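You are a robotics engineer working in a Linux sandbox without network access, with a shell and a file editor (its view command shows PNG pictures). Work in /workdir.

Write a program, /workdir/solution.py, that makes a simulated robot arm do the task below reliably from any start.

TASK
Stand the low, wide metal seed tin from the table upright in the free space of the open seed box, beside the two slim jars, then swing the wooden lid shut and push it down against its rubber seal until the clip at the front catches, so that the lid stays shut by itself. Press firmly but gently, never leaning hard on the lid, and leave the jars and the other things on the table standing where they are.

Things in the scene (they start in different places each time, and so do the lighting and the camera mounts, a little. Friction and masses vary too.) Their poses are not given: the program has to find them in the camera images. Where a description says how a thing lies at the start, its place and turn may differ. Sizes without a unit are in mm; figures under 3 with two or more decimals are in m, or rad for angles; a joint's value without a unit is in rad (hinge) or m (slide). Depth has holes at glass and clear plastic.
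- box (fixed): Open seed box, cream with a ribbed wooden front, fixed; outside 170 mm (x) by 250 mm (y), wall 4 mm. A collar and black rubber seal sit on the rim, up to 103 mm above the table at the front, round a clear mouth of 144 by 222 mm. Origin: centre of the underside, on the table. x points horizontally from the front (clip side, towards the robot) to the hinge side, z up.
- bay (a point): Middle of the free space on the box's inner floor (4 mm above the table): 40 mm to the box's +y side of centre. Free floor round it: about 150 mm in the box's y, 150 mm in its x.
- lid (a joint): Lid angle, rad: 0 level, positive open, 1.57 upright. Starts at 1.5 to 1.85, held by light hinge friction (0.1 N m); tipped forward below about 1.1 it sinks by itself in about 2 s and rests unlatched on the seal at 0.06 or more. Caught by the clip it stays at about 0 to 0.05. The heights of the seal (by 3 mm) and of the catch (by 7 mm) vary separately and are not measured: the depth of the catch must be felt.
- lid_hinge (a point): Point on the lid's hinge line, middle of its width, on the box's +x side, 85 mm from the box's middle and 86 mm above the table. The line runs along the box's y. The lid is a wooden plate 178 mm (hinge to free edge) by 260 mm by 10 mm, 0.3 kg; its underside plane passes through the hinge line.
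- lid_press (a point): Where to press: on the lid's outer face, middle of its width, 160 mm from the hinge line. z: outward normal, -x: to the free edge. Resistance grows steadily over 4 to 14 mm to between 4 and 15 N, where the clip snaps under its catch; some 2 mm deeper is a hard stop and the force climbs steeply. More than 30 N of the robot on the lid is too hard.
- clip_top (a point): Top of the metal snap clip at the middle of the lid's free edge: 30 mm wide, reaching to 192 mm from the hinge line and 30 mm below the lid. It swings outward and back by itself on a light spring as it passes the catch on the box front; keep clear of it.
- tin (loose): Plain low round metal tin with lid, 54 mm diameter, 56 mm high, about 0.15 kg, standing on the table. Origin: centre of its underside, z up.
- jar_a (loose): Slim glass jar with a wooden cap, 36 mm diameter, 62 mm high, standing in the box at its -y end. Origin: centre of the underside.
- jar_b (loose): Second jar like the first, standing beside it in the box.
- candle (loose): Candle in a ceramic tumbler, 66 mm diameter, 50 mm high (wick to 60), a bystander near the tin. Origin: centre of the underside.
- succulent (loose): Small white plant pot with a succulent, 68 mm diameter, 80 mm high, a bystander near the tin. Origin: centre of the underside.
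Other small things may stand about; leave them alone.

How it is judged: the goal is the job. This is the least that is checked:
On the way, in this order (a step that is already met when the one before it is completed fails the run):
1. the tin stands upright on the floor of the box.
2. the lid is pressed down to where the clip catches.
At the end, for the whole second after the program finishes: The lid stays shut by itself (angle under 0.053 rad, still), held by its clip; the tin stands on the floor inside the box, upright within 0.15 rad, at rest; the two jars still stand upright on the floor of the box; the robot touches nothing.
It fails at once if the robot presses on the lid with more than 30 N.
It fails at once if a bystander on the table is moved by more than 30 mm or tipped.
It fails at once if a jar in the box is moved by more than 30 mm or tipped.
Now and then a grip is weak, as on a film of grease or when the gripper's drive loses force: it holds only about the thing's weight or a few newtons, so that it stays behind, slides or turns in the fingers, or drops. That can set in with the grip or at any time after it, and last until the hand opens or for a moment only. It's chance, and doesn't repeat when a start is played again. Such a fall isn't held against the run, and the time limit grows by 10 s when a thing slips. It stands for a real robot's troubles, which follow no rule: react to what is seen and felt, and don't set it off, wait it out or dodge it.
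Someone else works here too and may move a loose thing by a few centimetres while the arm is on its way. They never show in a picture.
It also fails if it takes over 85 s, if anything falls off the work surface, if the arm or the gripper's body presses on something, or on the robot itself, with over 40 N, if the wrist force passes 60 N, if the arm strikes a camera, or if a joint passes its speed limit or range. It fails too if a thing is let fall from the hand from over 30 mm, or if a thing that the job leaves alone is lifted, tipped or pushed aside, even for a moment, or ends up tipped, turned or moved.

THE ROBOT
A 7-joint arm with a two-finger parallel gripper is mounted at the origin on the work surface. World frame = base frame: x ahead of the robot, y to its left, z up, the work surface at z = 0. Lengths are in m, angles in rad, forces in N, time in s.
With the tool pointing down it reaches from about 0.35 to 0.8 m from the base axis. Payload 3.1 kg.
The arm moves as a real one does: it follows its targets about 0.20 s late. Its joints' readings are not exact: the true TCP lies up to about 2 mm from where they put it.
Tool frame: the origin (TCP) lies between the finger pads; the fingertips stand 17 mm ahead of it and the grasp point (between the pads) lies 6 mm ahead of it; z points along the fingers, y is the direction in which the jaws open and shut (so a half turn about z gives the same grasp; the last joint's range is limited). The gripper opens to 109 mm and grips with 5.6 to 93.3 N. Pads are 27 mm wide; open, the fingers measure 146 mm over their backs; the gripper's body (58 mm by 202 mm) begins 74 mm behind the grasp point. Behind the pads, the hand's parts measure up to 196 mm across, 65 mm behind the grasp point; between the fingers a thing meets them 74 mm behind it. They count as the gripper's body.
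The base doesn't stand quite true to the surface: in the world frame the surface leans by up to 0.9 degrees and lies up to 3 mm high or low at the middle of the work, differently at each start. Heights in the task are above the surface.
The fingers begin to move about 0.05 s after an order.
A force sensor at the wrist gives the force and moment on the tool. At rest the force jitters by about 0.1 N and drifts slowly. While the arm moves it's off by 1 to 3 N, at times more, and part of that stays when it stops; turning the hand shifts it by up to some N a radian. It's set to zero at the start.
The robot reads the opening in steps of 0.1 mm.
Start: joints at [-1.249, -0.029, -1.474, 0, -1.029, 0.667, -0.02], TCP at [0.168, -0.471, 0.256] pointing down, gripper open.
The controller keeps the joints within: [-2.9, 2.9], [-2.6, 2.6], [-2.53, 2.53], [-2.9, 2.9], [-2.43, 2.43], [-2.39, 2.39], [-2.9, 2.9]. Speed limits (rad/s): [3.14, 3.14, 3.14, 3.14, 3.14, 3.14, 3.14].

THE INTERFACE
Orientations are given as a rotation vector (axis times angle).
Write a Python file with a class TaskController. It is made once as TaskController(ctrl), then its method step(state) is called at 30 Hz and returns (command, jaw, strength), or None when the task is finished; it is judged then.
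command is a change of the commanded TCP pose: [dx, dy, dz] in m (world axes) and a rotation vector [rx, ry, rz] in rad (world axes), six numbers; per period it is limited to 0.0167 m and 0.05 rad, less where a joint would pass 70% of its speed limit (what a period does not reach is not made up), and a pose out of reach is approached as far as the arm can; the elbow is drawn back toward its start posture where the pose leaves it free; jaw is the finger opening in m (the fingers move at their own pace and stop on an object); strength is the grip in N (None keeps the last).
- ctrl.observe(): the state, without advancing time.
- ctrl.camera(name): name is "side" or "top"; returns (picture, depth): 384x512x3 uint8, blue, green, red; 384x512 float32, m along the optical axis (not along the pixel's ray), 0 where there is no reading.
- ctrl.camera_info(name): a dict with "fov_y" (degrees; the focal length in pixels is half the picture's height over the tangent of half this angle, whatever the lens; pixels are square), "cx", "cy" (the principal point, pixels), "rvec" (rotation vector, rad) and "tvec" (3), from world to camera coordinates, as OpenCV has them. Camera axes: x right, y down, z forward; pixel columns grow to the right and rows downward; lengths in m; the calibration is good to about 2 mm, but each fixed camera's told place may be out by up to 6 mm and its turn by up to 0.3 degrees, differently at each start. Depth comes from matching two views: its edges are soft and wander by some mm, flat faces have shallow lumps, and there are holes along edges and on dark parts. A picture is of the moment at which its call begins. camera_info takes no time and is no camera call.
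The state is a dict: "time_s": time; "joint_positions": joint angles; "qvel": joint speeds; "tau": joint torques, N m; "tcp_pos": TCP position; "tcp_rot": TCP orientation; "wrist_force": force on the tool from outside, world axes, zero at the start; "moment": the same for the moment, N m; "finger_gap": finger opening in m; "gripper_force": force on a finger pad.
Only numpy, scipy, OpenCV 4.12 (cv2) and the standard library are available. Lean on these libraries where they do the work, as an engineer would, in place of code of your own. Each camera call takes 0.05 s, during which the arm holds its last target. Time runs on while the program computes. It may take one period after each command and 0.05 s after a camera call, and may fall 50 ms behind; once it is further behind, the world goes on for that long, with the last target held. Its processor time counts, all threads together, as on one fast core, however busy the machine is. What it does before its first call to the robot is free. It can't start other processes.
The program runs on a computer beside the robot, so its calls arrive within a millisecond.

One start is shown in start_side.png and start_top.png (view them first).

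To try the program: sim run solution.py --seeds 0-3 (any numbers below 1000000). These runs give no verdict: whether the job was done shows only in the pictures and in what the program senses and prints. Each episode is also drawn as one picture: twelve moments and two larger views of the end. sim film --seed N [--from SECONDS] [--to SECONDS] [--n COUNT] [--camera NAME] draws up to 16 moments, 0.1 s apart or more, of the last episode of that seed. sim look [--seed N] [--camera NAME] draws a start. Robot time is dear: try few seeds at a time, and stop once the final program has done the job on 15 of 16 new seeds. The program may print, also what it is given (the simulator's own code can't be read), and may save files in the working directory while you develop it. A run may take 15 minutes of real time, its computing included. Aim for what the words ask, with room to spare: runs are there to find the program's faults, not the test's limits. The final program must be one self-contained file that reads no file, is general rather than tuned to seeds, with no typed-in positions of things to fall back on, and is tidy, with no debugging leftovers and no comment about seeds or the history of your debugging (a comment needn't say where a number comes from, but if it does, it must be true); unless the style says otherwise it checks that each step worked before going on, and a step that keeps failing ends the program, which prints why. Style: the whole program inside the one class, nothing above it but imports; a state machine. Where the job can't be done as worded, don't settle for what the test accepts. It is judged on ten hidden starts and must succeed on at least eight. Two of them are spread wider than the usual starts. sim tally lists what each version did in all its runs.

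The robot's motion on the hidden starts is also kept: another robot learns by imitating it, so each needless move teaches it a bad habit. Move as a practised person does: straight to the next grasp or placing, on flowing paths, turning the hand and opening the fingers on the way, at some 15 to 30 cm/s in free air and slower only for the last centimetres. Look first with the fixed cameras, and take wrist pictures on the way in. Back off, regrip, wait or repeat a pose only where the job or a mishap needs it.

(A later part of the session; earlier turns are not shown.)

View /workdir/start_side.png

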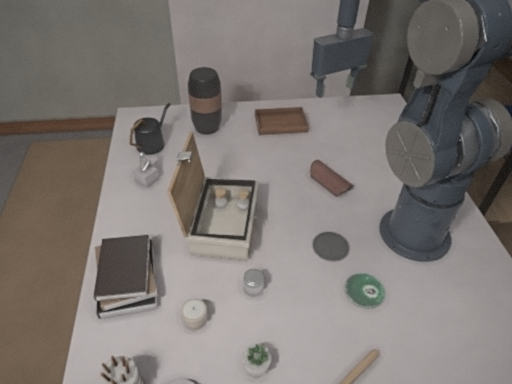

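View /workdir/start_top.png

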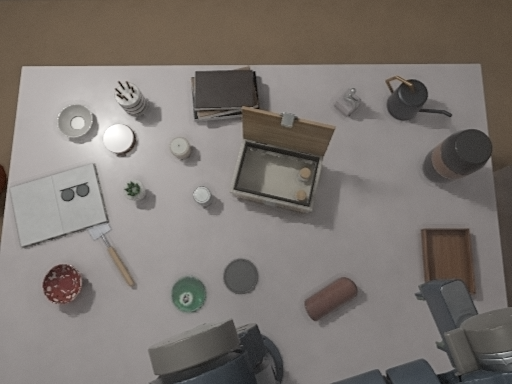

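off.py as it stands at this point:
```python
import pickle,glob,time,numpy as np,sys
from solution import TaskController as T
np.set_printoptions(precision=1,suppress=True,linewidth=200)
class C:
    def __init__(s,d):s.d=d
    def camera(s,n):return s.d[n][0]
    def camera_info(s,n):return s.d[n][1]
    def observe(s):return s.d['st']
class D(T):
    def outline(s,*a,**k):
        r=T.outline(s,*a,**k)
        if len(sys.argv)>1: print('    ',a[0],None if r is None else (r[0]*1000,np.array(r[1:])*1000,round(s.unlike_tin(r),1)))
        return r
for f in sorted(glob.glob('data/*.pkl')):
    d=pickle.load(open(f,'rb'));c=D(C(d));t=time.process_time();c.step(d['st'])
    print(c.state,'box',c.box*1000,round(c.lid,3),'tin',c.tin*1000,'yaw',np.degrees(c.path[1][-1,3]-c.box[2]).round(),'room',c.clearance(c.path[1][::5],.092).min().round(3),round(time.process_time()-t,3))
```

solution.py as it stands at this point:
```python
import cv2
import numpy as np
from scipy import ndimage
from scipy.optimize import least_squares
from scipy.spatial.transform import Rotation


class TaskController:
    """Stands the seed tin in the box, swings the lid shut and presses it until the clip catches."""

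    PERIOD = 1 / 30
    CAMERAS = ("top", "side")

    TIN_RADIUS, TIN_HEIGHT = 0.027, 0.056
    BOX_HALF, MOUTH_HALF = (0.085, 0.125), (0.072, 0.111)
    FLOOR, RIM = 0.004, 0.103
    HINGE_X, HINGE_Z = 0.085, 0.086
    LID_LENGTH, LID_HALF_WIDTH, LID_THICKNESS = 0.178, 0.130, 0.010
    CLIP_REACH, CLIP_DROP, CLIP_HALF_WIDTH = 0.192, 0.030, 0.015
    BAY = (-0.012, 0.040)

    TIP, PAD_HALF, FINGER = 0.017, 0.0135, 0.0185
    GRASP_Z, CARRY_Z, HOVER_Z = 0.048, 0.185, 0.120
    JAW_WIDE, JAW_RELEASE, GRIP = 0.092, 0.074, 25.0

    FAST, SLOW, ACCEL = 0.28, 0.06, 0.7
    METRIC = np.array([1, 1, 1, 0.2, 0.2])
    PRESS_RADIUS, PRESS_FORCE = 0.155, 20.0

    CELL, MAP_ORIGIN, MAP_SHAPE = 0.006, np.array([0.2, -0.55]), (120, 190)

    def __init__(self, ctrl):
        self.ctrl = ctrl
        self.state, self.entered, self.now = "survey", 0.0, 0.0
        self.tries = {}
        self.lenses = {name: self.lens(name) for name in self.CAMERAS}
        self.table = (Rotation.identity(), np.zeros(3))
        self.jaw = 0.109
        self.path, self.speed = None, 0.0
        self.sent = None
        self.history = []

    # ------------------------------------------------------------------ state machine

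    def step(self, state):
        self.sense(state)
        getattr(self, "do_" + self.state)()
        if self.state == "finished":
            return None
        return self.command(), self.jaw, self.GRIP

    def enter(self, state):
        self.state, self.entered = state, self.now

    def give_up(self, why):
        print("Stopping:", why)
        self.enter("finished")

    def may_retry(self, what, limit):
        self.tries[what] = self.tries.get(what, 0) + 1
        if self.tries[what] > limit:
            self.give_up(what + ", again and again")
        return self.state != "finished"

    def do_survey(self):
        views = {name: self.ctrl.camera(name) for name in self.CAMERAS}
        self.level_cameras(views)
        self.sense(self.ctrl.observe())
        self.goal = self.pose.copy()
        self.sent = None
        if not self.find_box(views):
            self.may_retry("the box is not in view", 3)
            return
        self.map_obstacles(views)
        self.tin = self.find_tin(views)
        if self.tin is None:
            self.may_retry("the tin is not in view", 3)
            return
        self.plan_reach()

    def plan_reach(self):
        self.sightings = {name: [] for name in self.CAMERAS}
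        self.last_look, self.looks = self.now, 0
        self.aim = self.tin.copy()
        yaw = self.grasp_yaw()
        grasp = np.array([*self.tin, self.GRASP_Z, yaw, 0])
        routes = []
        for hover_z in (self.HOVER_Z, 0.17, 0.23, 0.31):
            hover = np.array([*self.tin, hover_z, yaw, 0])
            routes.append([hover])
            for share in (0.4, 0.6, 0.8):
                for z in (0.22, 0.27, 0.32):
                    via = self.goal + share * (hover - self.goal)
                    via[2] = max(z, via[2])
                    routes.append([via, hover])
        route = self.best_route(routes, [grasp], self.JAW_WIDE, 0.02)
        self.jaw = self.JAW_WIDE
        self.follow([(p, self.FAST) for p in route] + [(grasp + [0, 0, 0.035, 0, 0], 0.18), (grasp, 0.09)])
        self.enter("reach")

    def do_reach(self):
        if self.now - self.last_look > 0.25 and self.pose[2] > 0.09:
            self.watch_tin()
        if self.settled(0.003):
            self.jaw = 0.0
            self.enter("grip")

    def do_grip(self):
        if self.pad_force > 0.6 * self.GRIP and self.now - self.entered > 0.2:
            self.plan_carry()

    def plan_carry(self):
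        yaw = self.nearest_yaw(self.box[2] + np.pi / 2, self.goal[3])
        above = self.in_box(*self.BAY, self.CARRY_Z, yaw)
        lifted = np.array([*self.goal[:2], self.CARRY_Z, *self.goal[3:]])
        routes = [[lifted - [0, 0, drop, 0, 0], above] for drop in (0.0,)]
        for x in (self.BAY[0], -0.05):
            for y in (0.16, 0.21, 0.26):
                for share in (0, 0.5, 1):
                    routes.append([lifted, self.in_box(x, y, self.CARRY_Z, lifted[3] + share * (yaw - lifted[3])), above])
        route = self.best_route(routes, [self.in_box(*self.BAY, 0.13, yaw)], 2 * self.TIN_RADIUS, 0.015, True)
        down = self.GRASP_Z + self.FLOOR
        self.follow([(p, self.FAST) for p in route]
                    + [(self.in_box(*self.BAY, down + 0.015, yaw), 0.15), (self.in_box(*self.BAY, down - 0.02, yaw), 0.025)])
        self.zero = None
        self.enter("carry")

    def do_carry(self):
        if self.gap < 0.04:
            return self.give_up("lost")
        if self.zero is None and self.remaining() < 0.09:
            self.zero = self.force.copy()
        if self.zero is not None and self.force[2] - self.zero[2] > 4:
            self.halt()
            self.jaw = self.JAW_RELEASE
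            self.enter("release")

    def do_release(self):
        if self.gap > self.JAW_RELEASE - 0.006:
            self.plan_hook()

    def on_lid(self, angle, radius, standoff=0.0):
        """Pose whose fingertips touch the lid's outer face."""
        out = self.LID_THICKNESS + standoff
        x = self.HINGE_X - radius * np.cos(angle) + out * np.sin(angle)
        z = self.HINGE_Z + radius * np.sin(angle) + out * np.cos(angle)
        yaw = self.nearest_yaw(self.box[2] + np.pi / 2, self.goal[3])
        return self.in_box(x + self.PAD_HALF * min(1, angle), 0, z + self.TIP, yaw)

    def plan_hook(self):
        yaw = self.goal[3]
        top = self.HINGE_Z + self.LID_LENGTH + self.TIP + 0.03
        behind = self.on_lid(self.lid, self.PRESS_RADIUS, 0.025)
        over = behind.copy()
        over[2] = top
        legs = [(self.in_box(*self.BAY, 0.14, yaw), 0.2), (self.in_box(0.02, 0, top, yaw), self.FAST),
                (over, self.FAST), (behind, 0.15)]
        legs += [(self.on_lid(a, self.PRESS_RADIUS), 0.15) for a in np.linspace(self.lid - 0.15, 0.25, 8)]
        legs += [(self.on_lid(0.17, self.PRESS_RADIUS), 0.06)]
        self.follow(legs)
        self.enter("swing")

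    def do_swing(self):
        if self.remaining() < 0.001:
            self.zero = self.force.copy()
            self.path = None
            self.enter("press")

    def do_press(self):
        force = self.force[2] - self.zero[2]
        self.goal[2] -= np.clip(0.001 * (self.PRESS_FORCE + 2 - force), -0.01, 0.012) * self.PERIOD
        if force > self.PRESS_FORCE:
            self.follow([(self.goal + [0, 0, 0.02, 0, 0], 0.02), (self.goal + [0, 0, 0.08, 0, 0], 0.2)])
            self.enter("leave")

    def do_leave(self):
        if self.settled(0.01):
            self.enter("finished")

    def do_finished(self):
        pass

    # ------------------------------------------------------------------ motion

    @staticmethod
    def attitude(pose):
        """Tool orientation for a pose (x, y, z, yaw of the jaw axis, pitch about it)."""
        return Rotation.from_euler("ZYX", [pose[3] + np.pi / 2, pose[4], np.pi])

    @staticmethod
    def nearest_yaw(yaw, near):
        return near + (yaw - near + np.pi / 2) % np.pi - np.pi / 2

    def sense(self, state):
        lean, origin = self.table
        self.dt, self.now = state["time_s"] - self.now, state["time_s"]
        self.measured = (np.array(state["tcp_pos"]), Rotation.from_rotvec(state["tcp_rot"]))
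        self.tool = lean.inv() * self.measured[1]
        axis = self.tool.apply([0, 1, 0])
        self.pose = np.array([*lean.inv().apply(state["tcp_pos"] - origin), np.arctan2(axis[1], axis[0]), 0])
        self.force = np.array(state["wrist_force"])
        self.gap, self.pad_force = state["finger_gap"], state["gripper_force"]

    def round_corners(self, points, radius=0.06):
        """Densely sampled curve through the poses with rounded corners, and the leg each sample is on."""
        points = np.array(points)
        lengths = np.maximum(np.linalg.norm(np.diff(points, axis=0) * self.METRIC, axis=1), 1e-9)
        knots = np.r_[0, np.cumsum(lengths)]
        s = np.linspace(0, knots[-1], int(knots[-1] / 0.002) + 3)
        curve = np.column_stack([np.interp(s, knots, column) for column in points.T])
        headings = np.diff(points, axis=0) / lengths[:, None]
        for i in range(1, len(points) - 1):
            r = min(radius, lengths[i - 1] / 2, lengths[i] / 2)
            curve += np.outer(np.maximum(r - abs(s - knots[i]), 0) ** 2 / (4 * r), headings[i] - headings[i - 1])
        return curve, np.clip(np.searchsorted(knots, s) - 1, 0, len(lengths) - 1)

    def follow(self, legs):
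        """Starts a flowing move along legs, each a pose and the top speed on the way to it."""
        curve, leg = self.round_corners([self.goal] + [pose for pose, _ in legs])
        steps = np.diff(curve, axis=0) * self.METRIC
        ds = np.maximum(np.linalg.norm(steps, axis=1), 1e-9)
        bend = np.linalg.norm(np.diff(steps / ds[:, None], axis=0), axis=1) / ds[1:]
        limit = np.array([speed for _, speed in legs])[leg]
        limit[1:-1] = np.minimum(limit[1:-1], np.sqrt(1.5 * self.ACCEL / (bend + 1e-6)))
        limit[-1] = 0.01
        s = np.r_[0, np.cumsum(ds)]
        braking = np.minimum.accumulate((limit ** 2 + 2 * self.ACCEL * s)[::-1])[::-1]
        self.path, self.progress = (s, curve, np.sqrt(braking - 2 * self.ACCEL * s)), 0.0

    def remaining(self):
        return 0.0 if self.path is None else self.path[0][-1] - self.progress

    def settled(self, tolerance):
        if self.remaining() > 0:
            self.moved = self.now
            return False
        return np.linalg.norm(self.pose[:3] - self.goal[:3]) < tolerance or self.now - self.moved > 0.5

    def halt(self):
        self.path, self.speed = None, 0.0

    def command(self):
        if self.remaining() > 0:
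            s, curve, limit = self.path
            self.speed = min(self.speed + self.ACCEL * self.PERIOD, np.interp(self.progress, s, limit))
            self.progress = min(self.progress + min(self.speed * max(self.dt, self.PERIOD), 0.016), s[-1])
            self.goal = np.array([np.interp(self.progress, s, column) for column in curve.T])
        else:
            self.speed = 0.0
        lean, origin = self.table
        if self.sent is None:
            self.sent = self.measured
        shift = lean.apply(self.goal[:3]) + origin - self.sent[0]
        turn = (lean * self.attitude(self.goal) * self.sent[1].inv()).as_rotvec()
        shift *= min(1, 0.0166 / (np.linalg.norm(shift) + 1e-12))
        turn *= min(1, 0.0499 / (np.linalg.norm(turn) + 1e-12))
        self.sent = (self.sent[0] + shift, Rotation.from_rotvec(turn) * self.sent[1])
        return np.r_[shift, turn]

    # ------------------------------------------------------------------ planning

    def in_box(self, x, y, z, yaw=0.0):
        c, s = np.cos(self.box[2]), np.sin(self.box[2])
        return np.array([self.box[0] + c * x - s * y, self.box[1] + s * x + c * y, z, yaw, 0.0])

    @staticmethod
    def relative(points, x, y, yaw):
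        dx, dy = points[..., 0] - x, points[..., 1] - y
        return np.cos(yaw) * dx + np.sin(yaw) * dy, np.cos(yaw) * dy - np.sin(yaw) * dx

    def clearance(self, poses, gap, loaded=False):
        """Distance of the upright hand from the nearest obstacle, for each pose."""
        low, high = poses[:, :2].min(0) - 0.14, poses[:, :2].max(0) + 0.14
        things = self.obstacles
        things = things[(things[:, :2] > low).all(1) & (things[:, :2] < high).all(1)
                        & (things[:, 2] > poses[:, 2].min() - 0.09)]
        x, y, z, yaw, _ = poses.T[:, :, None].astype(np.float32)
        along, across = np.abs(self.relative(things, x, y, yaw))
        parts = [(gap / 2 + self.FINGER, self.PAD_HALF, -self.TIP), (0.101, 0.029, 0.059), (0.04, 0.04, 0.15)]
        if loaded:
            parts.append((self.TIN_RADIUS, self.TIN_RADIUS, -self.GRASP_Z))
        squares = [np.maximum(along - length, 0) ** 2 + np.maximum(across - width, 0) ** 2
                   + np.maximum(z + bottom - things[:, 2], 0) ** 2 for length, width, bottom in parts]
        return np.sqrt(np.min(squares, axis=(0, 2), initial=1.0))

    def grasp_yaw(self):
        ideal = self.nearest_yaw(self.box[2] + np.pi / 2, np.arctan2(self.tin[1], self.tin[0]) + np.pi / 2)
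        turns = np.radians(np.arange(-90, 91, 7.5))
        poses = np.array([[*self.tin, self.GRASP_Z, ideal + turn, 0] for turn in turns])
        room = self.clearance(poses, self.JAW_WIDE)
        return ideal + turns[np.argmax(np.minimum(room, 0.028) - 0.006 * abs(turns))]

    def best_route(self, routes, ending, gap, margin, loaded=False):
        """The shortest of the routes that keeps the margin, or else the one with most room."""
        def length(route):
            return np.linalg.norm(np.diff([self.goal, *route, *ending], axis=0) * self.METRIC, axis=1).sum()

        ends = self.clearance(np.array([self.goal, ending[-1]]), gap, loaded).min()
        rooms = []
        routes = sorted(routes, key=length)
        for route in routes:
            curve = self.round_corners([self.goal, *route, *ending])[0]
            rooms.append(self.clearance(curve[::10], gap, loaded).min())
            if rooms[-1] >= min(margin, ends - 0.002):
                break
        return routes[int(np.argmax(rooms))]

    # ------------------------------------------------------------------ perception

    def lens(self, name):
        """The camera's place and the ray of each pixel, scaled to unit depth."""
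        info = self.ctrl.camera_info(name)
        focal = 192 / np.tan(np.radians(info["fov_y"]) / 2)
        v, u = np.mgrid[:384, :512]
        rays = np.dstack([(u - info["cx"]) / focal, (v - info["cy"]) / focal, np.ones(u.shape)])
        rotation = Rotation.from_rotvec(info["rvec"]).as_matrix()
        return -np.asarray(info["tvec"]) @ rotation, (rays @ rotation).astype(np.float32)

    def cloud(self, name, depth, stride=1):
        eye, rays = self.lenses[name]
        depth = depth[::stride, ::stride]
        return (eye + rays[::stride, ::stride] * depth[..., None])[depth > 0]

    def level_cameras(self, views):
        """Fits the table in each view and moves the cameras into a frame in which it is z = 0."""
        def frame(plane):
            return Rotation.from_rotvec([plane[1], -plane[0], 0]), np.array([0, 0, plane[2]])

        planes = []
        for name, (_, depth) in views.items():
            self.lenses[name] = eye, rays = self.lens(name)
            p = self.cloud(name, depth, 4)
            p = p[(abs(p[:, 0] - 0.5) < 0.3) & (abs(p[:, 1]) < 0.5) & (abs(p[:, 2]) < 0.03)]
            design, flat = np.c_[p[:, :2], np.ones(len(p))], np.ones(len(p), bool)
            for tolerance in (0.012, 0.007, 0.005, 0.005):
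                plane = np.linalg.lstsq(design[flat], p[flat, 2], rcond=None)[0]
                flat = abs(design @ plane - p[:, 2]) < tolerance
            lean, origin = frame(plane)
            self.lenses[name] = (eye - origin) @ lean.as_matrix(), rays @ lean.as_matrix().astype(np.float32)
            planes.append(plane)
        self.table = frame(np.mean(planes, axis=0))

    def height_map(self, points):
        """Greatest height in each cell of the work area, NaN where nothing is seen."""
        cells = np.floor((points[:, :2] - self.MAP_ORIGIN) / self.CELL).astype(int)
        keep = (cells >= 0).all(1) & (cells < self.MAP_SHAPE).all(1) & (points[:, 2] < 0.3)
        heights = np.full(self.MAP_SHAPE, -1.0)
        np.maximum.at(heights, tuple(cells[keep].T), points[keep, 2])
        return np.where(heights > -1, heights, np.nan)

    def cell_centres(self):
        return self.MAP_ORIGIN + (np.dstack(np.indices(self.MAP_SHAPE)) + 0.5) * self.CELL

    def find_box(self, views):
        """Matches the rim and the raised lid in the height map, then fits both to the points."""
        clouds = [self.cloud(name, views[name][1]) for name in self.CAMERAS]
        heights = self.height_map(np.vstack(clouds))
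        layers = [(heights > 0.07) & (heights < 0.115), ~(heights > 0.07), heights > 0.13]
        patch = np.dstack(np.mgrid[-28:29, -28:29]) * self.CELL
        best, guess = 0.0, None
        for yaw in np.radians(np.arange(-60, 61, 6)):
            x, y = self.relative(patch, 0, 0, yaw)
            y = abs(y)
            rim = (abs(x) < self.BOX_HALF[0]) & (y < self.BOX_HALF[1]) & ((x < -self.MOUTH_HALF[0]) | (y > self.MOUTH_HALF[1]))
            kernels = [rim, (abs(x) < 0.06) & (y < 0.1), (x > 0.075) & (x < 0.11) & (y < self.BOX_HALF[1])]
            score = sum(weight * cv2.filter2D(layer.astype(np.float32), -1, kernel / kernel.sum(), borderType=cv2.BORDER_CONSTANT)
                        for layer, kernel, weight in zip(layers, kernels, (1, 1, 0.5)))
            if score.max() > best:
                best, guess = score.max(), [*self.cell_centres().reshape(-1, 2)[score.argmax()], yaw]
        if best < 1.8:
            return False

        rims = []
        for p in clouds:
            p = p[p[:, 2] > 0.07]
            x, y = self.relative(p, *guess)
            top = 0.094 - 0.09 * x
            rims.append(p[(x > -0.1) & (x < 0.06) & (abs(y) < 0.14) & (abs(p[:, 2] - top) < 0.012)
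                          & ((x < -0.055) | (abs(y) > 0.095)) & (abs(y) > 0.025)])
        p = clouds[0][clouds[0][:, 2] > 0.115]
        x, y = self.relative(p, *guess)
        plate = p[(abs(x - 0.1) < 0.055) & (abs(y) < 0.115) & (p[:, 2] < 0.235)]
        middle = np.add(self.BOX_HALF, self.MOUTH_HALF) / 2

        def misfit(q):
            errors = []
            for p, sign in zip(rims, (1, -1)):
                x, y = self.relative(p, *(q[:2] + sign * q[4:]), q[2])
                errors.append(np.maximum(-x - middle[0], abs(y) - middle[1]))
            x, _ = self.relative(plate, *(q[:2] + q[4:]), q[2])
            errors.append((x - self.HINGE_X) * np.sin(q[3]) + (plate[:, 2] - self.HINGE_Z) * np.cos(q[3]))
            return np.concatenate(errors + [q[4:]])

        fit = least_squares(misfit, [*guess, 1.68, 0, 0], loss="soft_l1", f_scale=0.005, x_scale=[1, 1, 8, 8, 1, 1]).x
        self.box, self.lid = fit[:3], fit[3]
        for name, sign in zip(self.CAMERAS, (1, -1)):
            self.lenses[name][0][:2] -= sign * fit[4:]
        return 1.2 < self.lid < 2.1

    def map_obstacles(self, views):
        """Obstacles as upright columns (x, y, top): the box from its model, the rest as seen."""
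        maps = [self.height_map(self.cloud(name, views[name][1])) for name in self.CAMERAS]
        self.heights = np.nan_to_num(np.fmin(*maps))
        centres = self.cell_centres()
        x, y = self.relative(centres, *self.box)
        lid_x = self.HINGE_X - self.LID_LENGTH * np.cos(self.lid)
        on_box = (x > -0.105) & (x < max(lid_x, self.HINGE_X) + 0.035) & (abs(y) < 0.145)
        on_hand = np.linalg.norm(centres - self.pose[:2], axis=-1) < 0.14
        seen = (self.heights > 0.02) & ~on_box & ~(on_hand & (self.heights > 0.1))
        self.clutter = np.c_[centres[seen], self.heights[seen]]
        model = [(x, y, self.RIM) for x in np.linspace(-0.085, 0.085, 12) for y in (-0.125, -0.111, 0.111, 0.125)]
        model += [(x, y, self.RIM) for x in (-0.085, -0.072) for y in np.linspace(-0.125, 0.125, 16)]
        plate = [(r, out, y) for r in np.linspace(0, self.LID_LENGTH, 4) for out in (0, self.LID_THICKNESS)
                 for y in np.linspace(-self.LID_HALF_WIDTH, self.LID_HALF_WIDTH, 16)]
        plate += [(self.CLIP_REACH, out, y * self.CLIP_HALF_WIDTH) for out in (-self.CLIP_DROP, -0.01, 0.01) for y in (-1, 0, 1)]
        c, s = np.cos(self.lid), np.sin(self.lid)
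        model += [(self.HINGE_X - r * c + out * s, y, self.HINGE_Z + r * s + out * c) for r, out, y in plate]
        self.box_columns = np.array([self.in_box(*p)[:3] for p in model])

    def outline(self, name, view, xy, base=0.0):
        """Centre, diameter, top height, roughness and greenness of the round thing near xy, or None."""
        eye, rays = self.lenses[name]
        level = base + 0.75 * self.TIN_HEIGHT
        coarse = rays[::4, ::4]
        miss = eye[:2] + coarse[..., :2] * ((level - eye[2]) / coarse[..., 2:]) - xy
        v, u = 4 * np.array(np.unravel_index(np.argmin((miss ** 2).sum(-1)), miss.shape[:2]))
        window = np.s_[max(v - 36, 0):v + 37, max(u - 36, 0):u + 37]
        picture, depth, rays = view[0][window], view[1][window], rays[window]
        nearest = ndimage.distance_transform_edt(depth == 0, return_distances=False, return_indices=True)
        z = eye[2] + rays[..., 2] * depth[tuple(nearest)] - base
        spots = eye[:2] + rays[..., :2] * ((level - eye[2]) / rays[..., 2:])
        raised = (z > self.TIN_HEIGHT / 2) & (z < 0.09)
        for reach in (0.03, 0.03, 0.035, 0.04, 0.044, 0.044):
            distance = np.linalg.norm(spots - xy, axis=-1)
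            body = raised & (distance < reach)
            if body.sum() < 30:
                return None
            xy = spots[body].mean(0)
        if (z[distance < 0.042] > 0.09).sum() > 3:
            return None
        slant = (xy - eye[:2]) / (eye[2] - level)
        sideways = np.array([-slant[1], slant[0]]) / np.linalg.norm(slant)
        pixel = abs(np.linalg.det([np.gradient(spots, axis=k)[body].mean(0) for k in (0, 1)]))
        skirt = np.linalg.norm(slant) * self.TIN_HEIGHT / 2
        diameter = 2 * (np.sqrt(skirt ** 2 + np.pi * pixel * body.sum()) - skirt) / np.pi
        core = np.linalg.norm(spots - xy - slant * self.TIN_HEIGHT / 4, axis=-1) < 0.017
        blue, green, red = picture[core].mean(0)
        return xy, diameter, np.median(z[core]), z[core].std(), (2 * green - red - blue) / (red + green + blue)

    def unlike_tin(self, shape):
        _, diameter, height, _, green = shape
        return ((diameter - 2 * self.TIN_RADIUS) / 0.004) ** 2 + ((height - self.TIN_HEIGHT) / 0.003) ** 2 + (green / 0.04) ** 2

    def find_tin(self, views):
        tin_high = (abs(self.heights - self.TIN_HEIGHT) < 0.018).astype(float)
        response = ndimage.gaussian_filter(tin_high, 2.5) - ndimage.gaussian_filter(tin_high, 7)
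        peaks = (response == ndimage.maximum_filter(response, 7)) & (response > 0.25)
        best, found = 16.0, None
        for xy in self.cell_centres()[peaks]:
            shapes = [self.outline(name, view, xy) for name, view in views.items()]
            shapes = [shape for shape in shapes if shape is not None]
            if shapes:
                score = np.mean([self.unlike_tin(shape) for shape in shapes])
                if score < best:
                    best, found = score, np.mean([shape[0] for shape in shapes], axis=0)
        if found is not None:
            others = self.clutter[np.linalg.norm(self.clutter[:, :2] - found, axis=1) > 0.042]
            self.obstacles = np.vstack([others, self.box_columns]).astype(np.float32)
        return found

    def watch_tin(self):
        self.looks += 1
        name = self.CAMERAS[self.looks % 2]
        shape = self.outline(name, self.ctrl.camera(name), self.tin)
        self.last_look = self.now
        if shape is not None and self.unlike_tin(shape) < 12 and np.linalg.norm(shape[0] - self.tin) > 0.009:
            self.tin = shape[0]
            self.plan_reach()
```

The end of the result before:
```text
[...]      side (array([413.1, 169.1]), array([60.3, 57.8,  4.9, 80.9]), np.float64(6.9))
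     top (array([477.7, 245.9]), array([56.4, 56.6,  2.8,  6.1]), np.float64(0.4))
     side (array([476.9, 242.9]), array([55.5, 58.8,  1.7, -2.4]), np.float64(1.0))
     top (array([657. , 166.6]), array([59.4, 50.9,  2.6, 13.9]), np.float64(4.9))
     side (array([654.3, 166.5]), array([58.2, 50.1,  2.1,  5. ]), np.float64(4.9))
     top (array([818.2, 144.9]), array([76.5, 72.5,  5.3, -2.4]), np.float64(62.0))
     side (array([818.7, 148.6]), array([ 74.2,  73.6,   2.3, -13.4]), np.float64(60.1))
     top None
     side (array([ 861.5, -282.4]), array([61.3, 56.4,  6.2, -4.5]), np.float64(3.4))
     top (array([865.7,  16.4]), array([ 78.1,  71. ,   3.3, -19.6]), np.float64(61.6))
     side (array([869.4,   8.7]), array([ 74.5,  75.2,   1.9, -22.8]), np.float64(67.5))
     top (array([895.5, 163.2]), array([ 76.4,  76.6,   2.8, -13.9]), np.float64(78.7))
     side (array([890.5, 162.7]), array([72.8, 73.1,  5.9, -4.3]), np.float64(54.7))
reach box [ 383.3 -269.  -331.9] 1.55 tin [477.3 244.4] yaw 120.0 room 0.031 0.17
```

```bash
cd /workdir; python3 - <<'E'
s=open('solution.py').read()
s=s.replace('''        if (z[distance < 0.042] > 0.09).sum() > 3:
            return None
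''','''        hidden = (z[distance < 0.042] > 0.09).sum() > 3
        cut_off = body[[0, -1]].any() or body[:, [0, -1]].any()
        crowded = raised[abs(distance - 0.048) < 0.006].mean() > 0.35
        if hidden or cut_off or crowded:
            return None
''')
s=s.replace('''        _, diameter, height, _, green = shape
        return ((diameter - 2 * self.TIN_RADIUS) / 0.004) ** 2 + ((height - self.TIN_HEIGHT) / 0.003) ** 2 + (green / 0.04) ** 2
''','''        _, diameter, height, roughness, green = shape
        return (((diameter - 2 * self.TIN_RADIUS) / 0.0025) ** 2 + ((height - self.TIN_HEIGHT) / 0.002) ** 2
                + (max(roughness - 0.003, 0) / 0.001) ** 2 + (green / 0.03) ** 2)
''')
s=s.replace('''        for name, sign in zip(self.CAMERAS, (1, -1)):
            self.lenses[name][0][:2] -= sign * fit[4:]
''','')
s=s.replace('''            shapes = [self.outline(name, view, xy) for name, view in views.items()]
            shapes = [shape for shape in shapes if shape is not None]
            if shapes:
                score = np.mean([self.unlike_tin(shape) for shape in shapes])
                if score < best:
                    best, found = score, np.mean([shape[0] for shape in shapes], axis=0)
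        if found is not None:
            others = self.clutter[np.linalg.norm(self.clutter[:, :2] - found, axis=1) > 0.042]
            self.obstacles = np.vstack([others, self.box_columns]).astype(np.float32)
        return found
''','''            shapes = {name: self.outline(name, view, xy) for name, view in views.items()}
            shapes = {name: shape for name, shape in shapes.items() if shape is not None}
            if shapes:
                score = np.mean([self.unlike_tin(shape) for shape in shapes.values()]) + 2 * (len(views) - len(shapes))
                if score < best:
                    best, found = score, shapes
        if found is None:
            return None
        tin = np.mean([shape[0] for shape in found.values()], axis=0)
        for name, shape in found.items():
            self.lenses[name][0][:2] += tin - shape[0]
        others = self.clutter[np.linalg.norm(self.clutter[:, :2] - tin, axis=1) > 0.042]
        self.obstacles = np.vstack([others, self.box_columns]).astype(np.float32)
        return tin
''').replace("best, found = 16.0, None","best, found = 10.0, None")
open('solution.py','w').write(s)
E
cat > devtail.py <<'E'

import pickle as _pk
_Base = TaskController
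class TaskController(_Base):
    def __init__(s, ctrl):
        s.log=[]; s.seen=[]; s.frames=[]
        class W:
            observe=ctrl.observe; camera_info=ctrl.camera_info
            def camera(w,n):
                r=ctrl.camera(n); s.frames.append((s.now,n,r)); return r
        _Base.__init__(s, W()); s.infos={n:ctrl.camera_info(n) for n in s.CAMERAS}
    def enter(s, st):
        print('%.2f %s'%(s.now,st), np.round(s.pose,3), 'gap %.4f'%s.gap, 'F',np.round(s.force,1))
        _Base.enter(s, st)
    def outline(s,*a,**k):
        r=_Base.outline(s,*a,**k)
        if s.state=='reach': s.seen.append((round(s.now,2),a[0],None if r is None else (np.round((r[0]-s.tin)*1000,1).tolist(),round(float(s.unlike_tin(r)),1))))
        return r
    def step(s, st):
        r=_Base.step(s, st)
        s.log.append((s.now,s.state,s.goal.copy(),s.pose.copy(),st,s.tool.as_rotvec()))
        if r is None or s.now>84:
            name='logs/%d.pkl'%round(s.infos['top']['tvec'][2]*1e6)
            print(name,'box',np.round(s.box,3),'lid %.2f'%s.lid)
            if VERB: print(s.seen)
            _pk.dump(dict(log=s.log,box=s.box,frames=s.frames,infos=s.infos),open(name,'wb'))
            return None
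        return r
E
mkdir -p logs; OMP_NUM_THREADS=1 python3 off.py
(cat solution.py devtail.py; echo VERB=1) > dev.py; sim run dev.py --seeds 0,3
```

```text
reach box [ 439.1 -283.  -299.5] 1.539 tin [570.9 342.5] yaw 90.0 room 0.049 0.188
reach box [ 462.8 -101.  -345.6] 1.769 tin [508.8 161.9] yaw 90.0 room 0.025 0.175
reach box [516.5 -78.8 283.4] 1.643 tin [466.2 137.3] yaw 23.0 room 0.021 0.177
reach box [ 548.4 -112.    29.3] 1.546 tin [645.1 294.5] yaw 90.0 room 0.039 0.194
reach box [ 476.8  -44.1 -313. ] 1.578 tin [512.5 323.7] yaw 75.0 room 0.031 0.177
reach box [ 539.2 -106.3 -152.5] 1.511 tin [564.7 139.2] yaw 45.0 room 0.024 0.184
reach box [ 411.7 -244.3 -100.6] 1.624 tin [528.4 260.3] yaw 128.0 room 0.028 0.172
reach box [ 526.5   -5.5 -198.9] 1.784 tin [560.6 257.2] yaw 90.0 room 0.023 0.178
reach box [456.2 -93.5 156.2] 1.643 tin [614.  174.6] yaw 90.0 room 0.031 0.21
reach box [ 570.3 -164.7  150.4] 1.813 tin [686.3 113.9] yaw 82.0 room 0.024 0.196
reach box [ 533.4 -184.8 -251.8] 1.785 tin [573.1 132.9] yaw 90.0 room 0.024 0.192
reach box [ 383.3 -269.  -331.9] 1.55 tin [477.3 244.4] yaw 120.0 room 0.03 0.178
seed 0: stopped at 0.00 s: the program stopped with an error, or used up its computing time (0.0 s)
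  peaks (forces smoothed over 0.04 s; joint_speed as a share of its limit): {'wrist_N': 0.0, 'joint_speed': 0.0}
  printed:
    Traceback (most recent call last):
      File "/workdir/dev.py", line 495, in __init__
        _Base.__init__(s, W()); s.infos={n:ctrl.camera_info(n) for n in s.CAMERAS}
        ~~~~~~~~~~~~~~^^^^^^^^
      File "/workdir/dev.py", line 36, in __init__
        self.lenses = {name: self.lens(name) for name in self.CAMERAS}
                             ~~~~~~~~~^^^^^^
      File "/workdir/dev.py", line 312, in lens
        info = self.ctrl.camera_info(name)
    TypeError: make.<locals>.<lambda>() takes 1 positional argument but 2 were given
seed 3: stopped at 0.00 s: the program stopped with an error, or used up its computing time (0.0 s)
  peaks (forces smoothed over 0.04 s; joint_speed as a share of its limit): {'wrist_N': 0.0, 'joint_speed': 0.0}
  printed:
    Traceback (most recent call last):
      File "/workdir/dev.py", line 495, in __init__
        _Base.__init__(s, W()); s.infos={n:ctrl.camera_info(n) for n in s.CAMERAS}
        ~~~~~~~~~~~~~~^^^^^^^^
      File "/workdir/dev.py", line 36, in __init__
        self.lenses = {name: self.lens(name) for name in self.CAMERAS}
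                             ~~~~~~~~~^^^^^^
      File "/workdir/dev.py", line 312, in lens
        info = self.ctrl.camera_info(name)
    TypeError: make.<locals>.<lambda>() takes 1 positional argument but 2 were given
2 run
```

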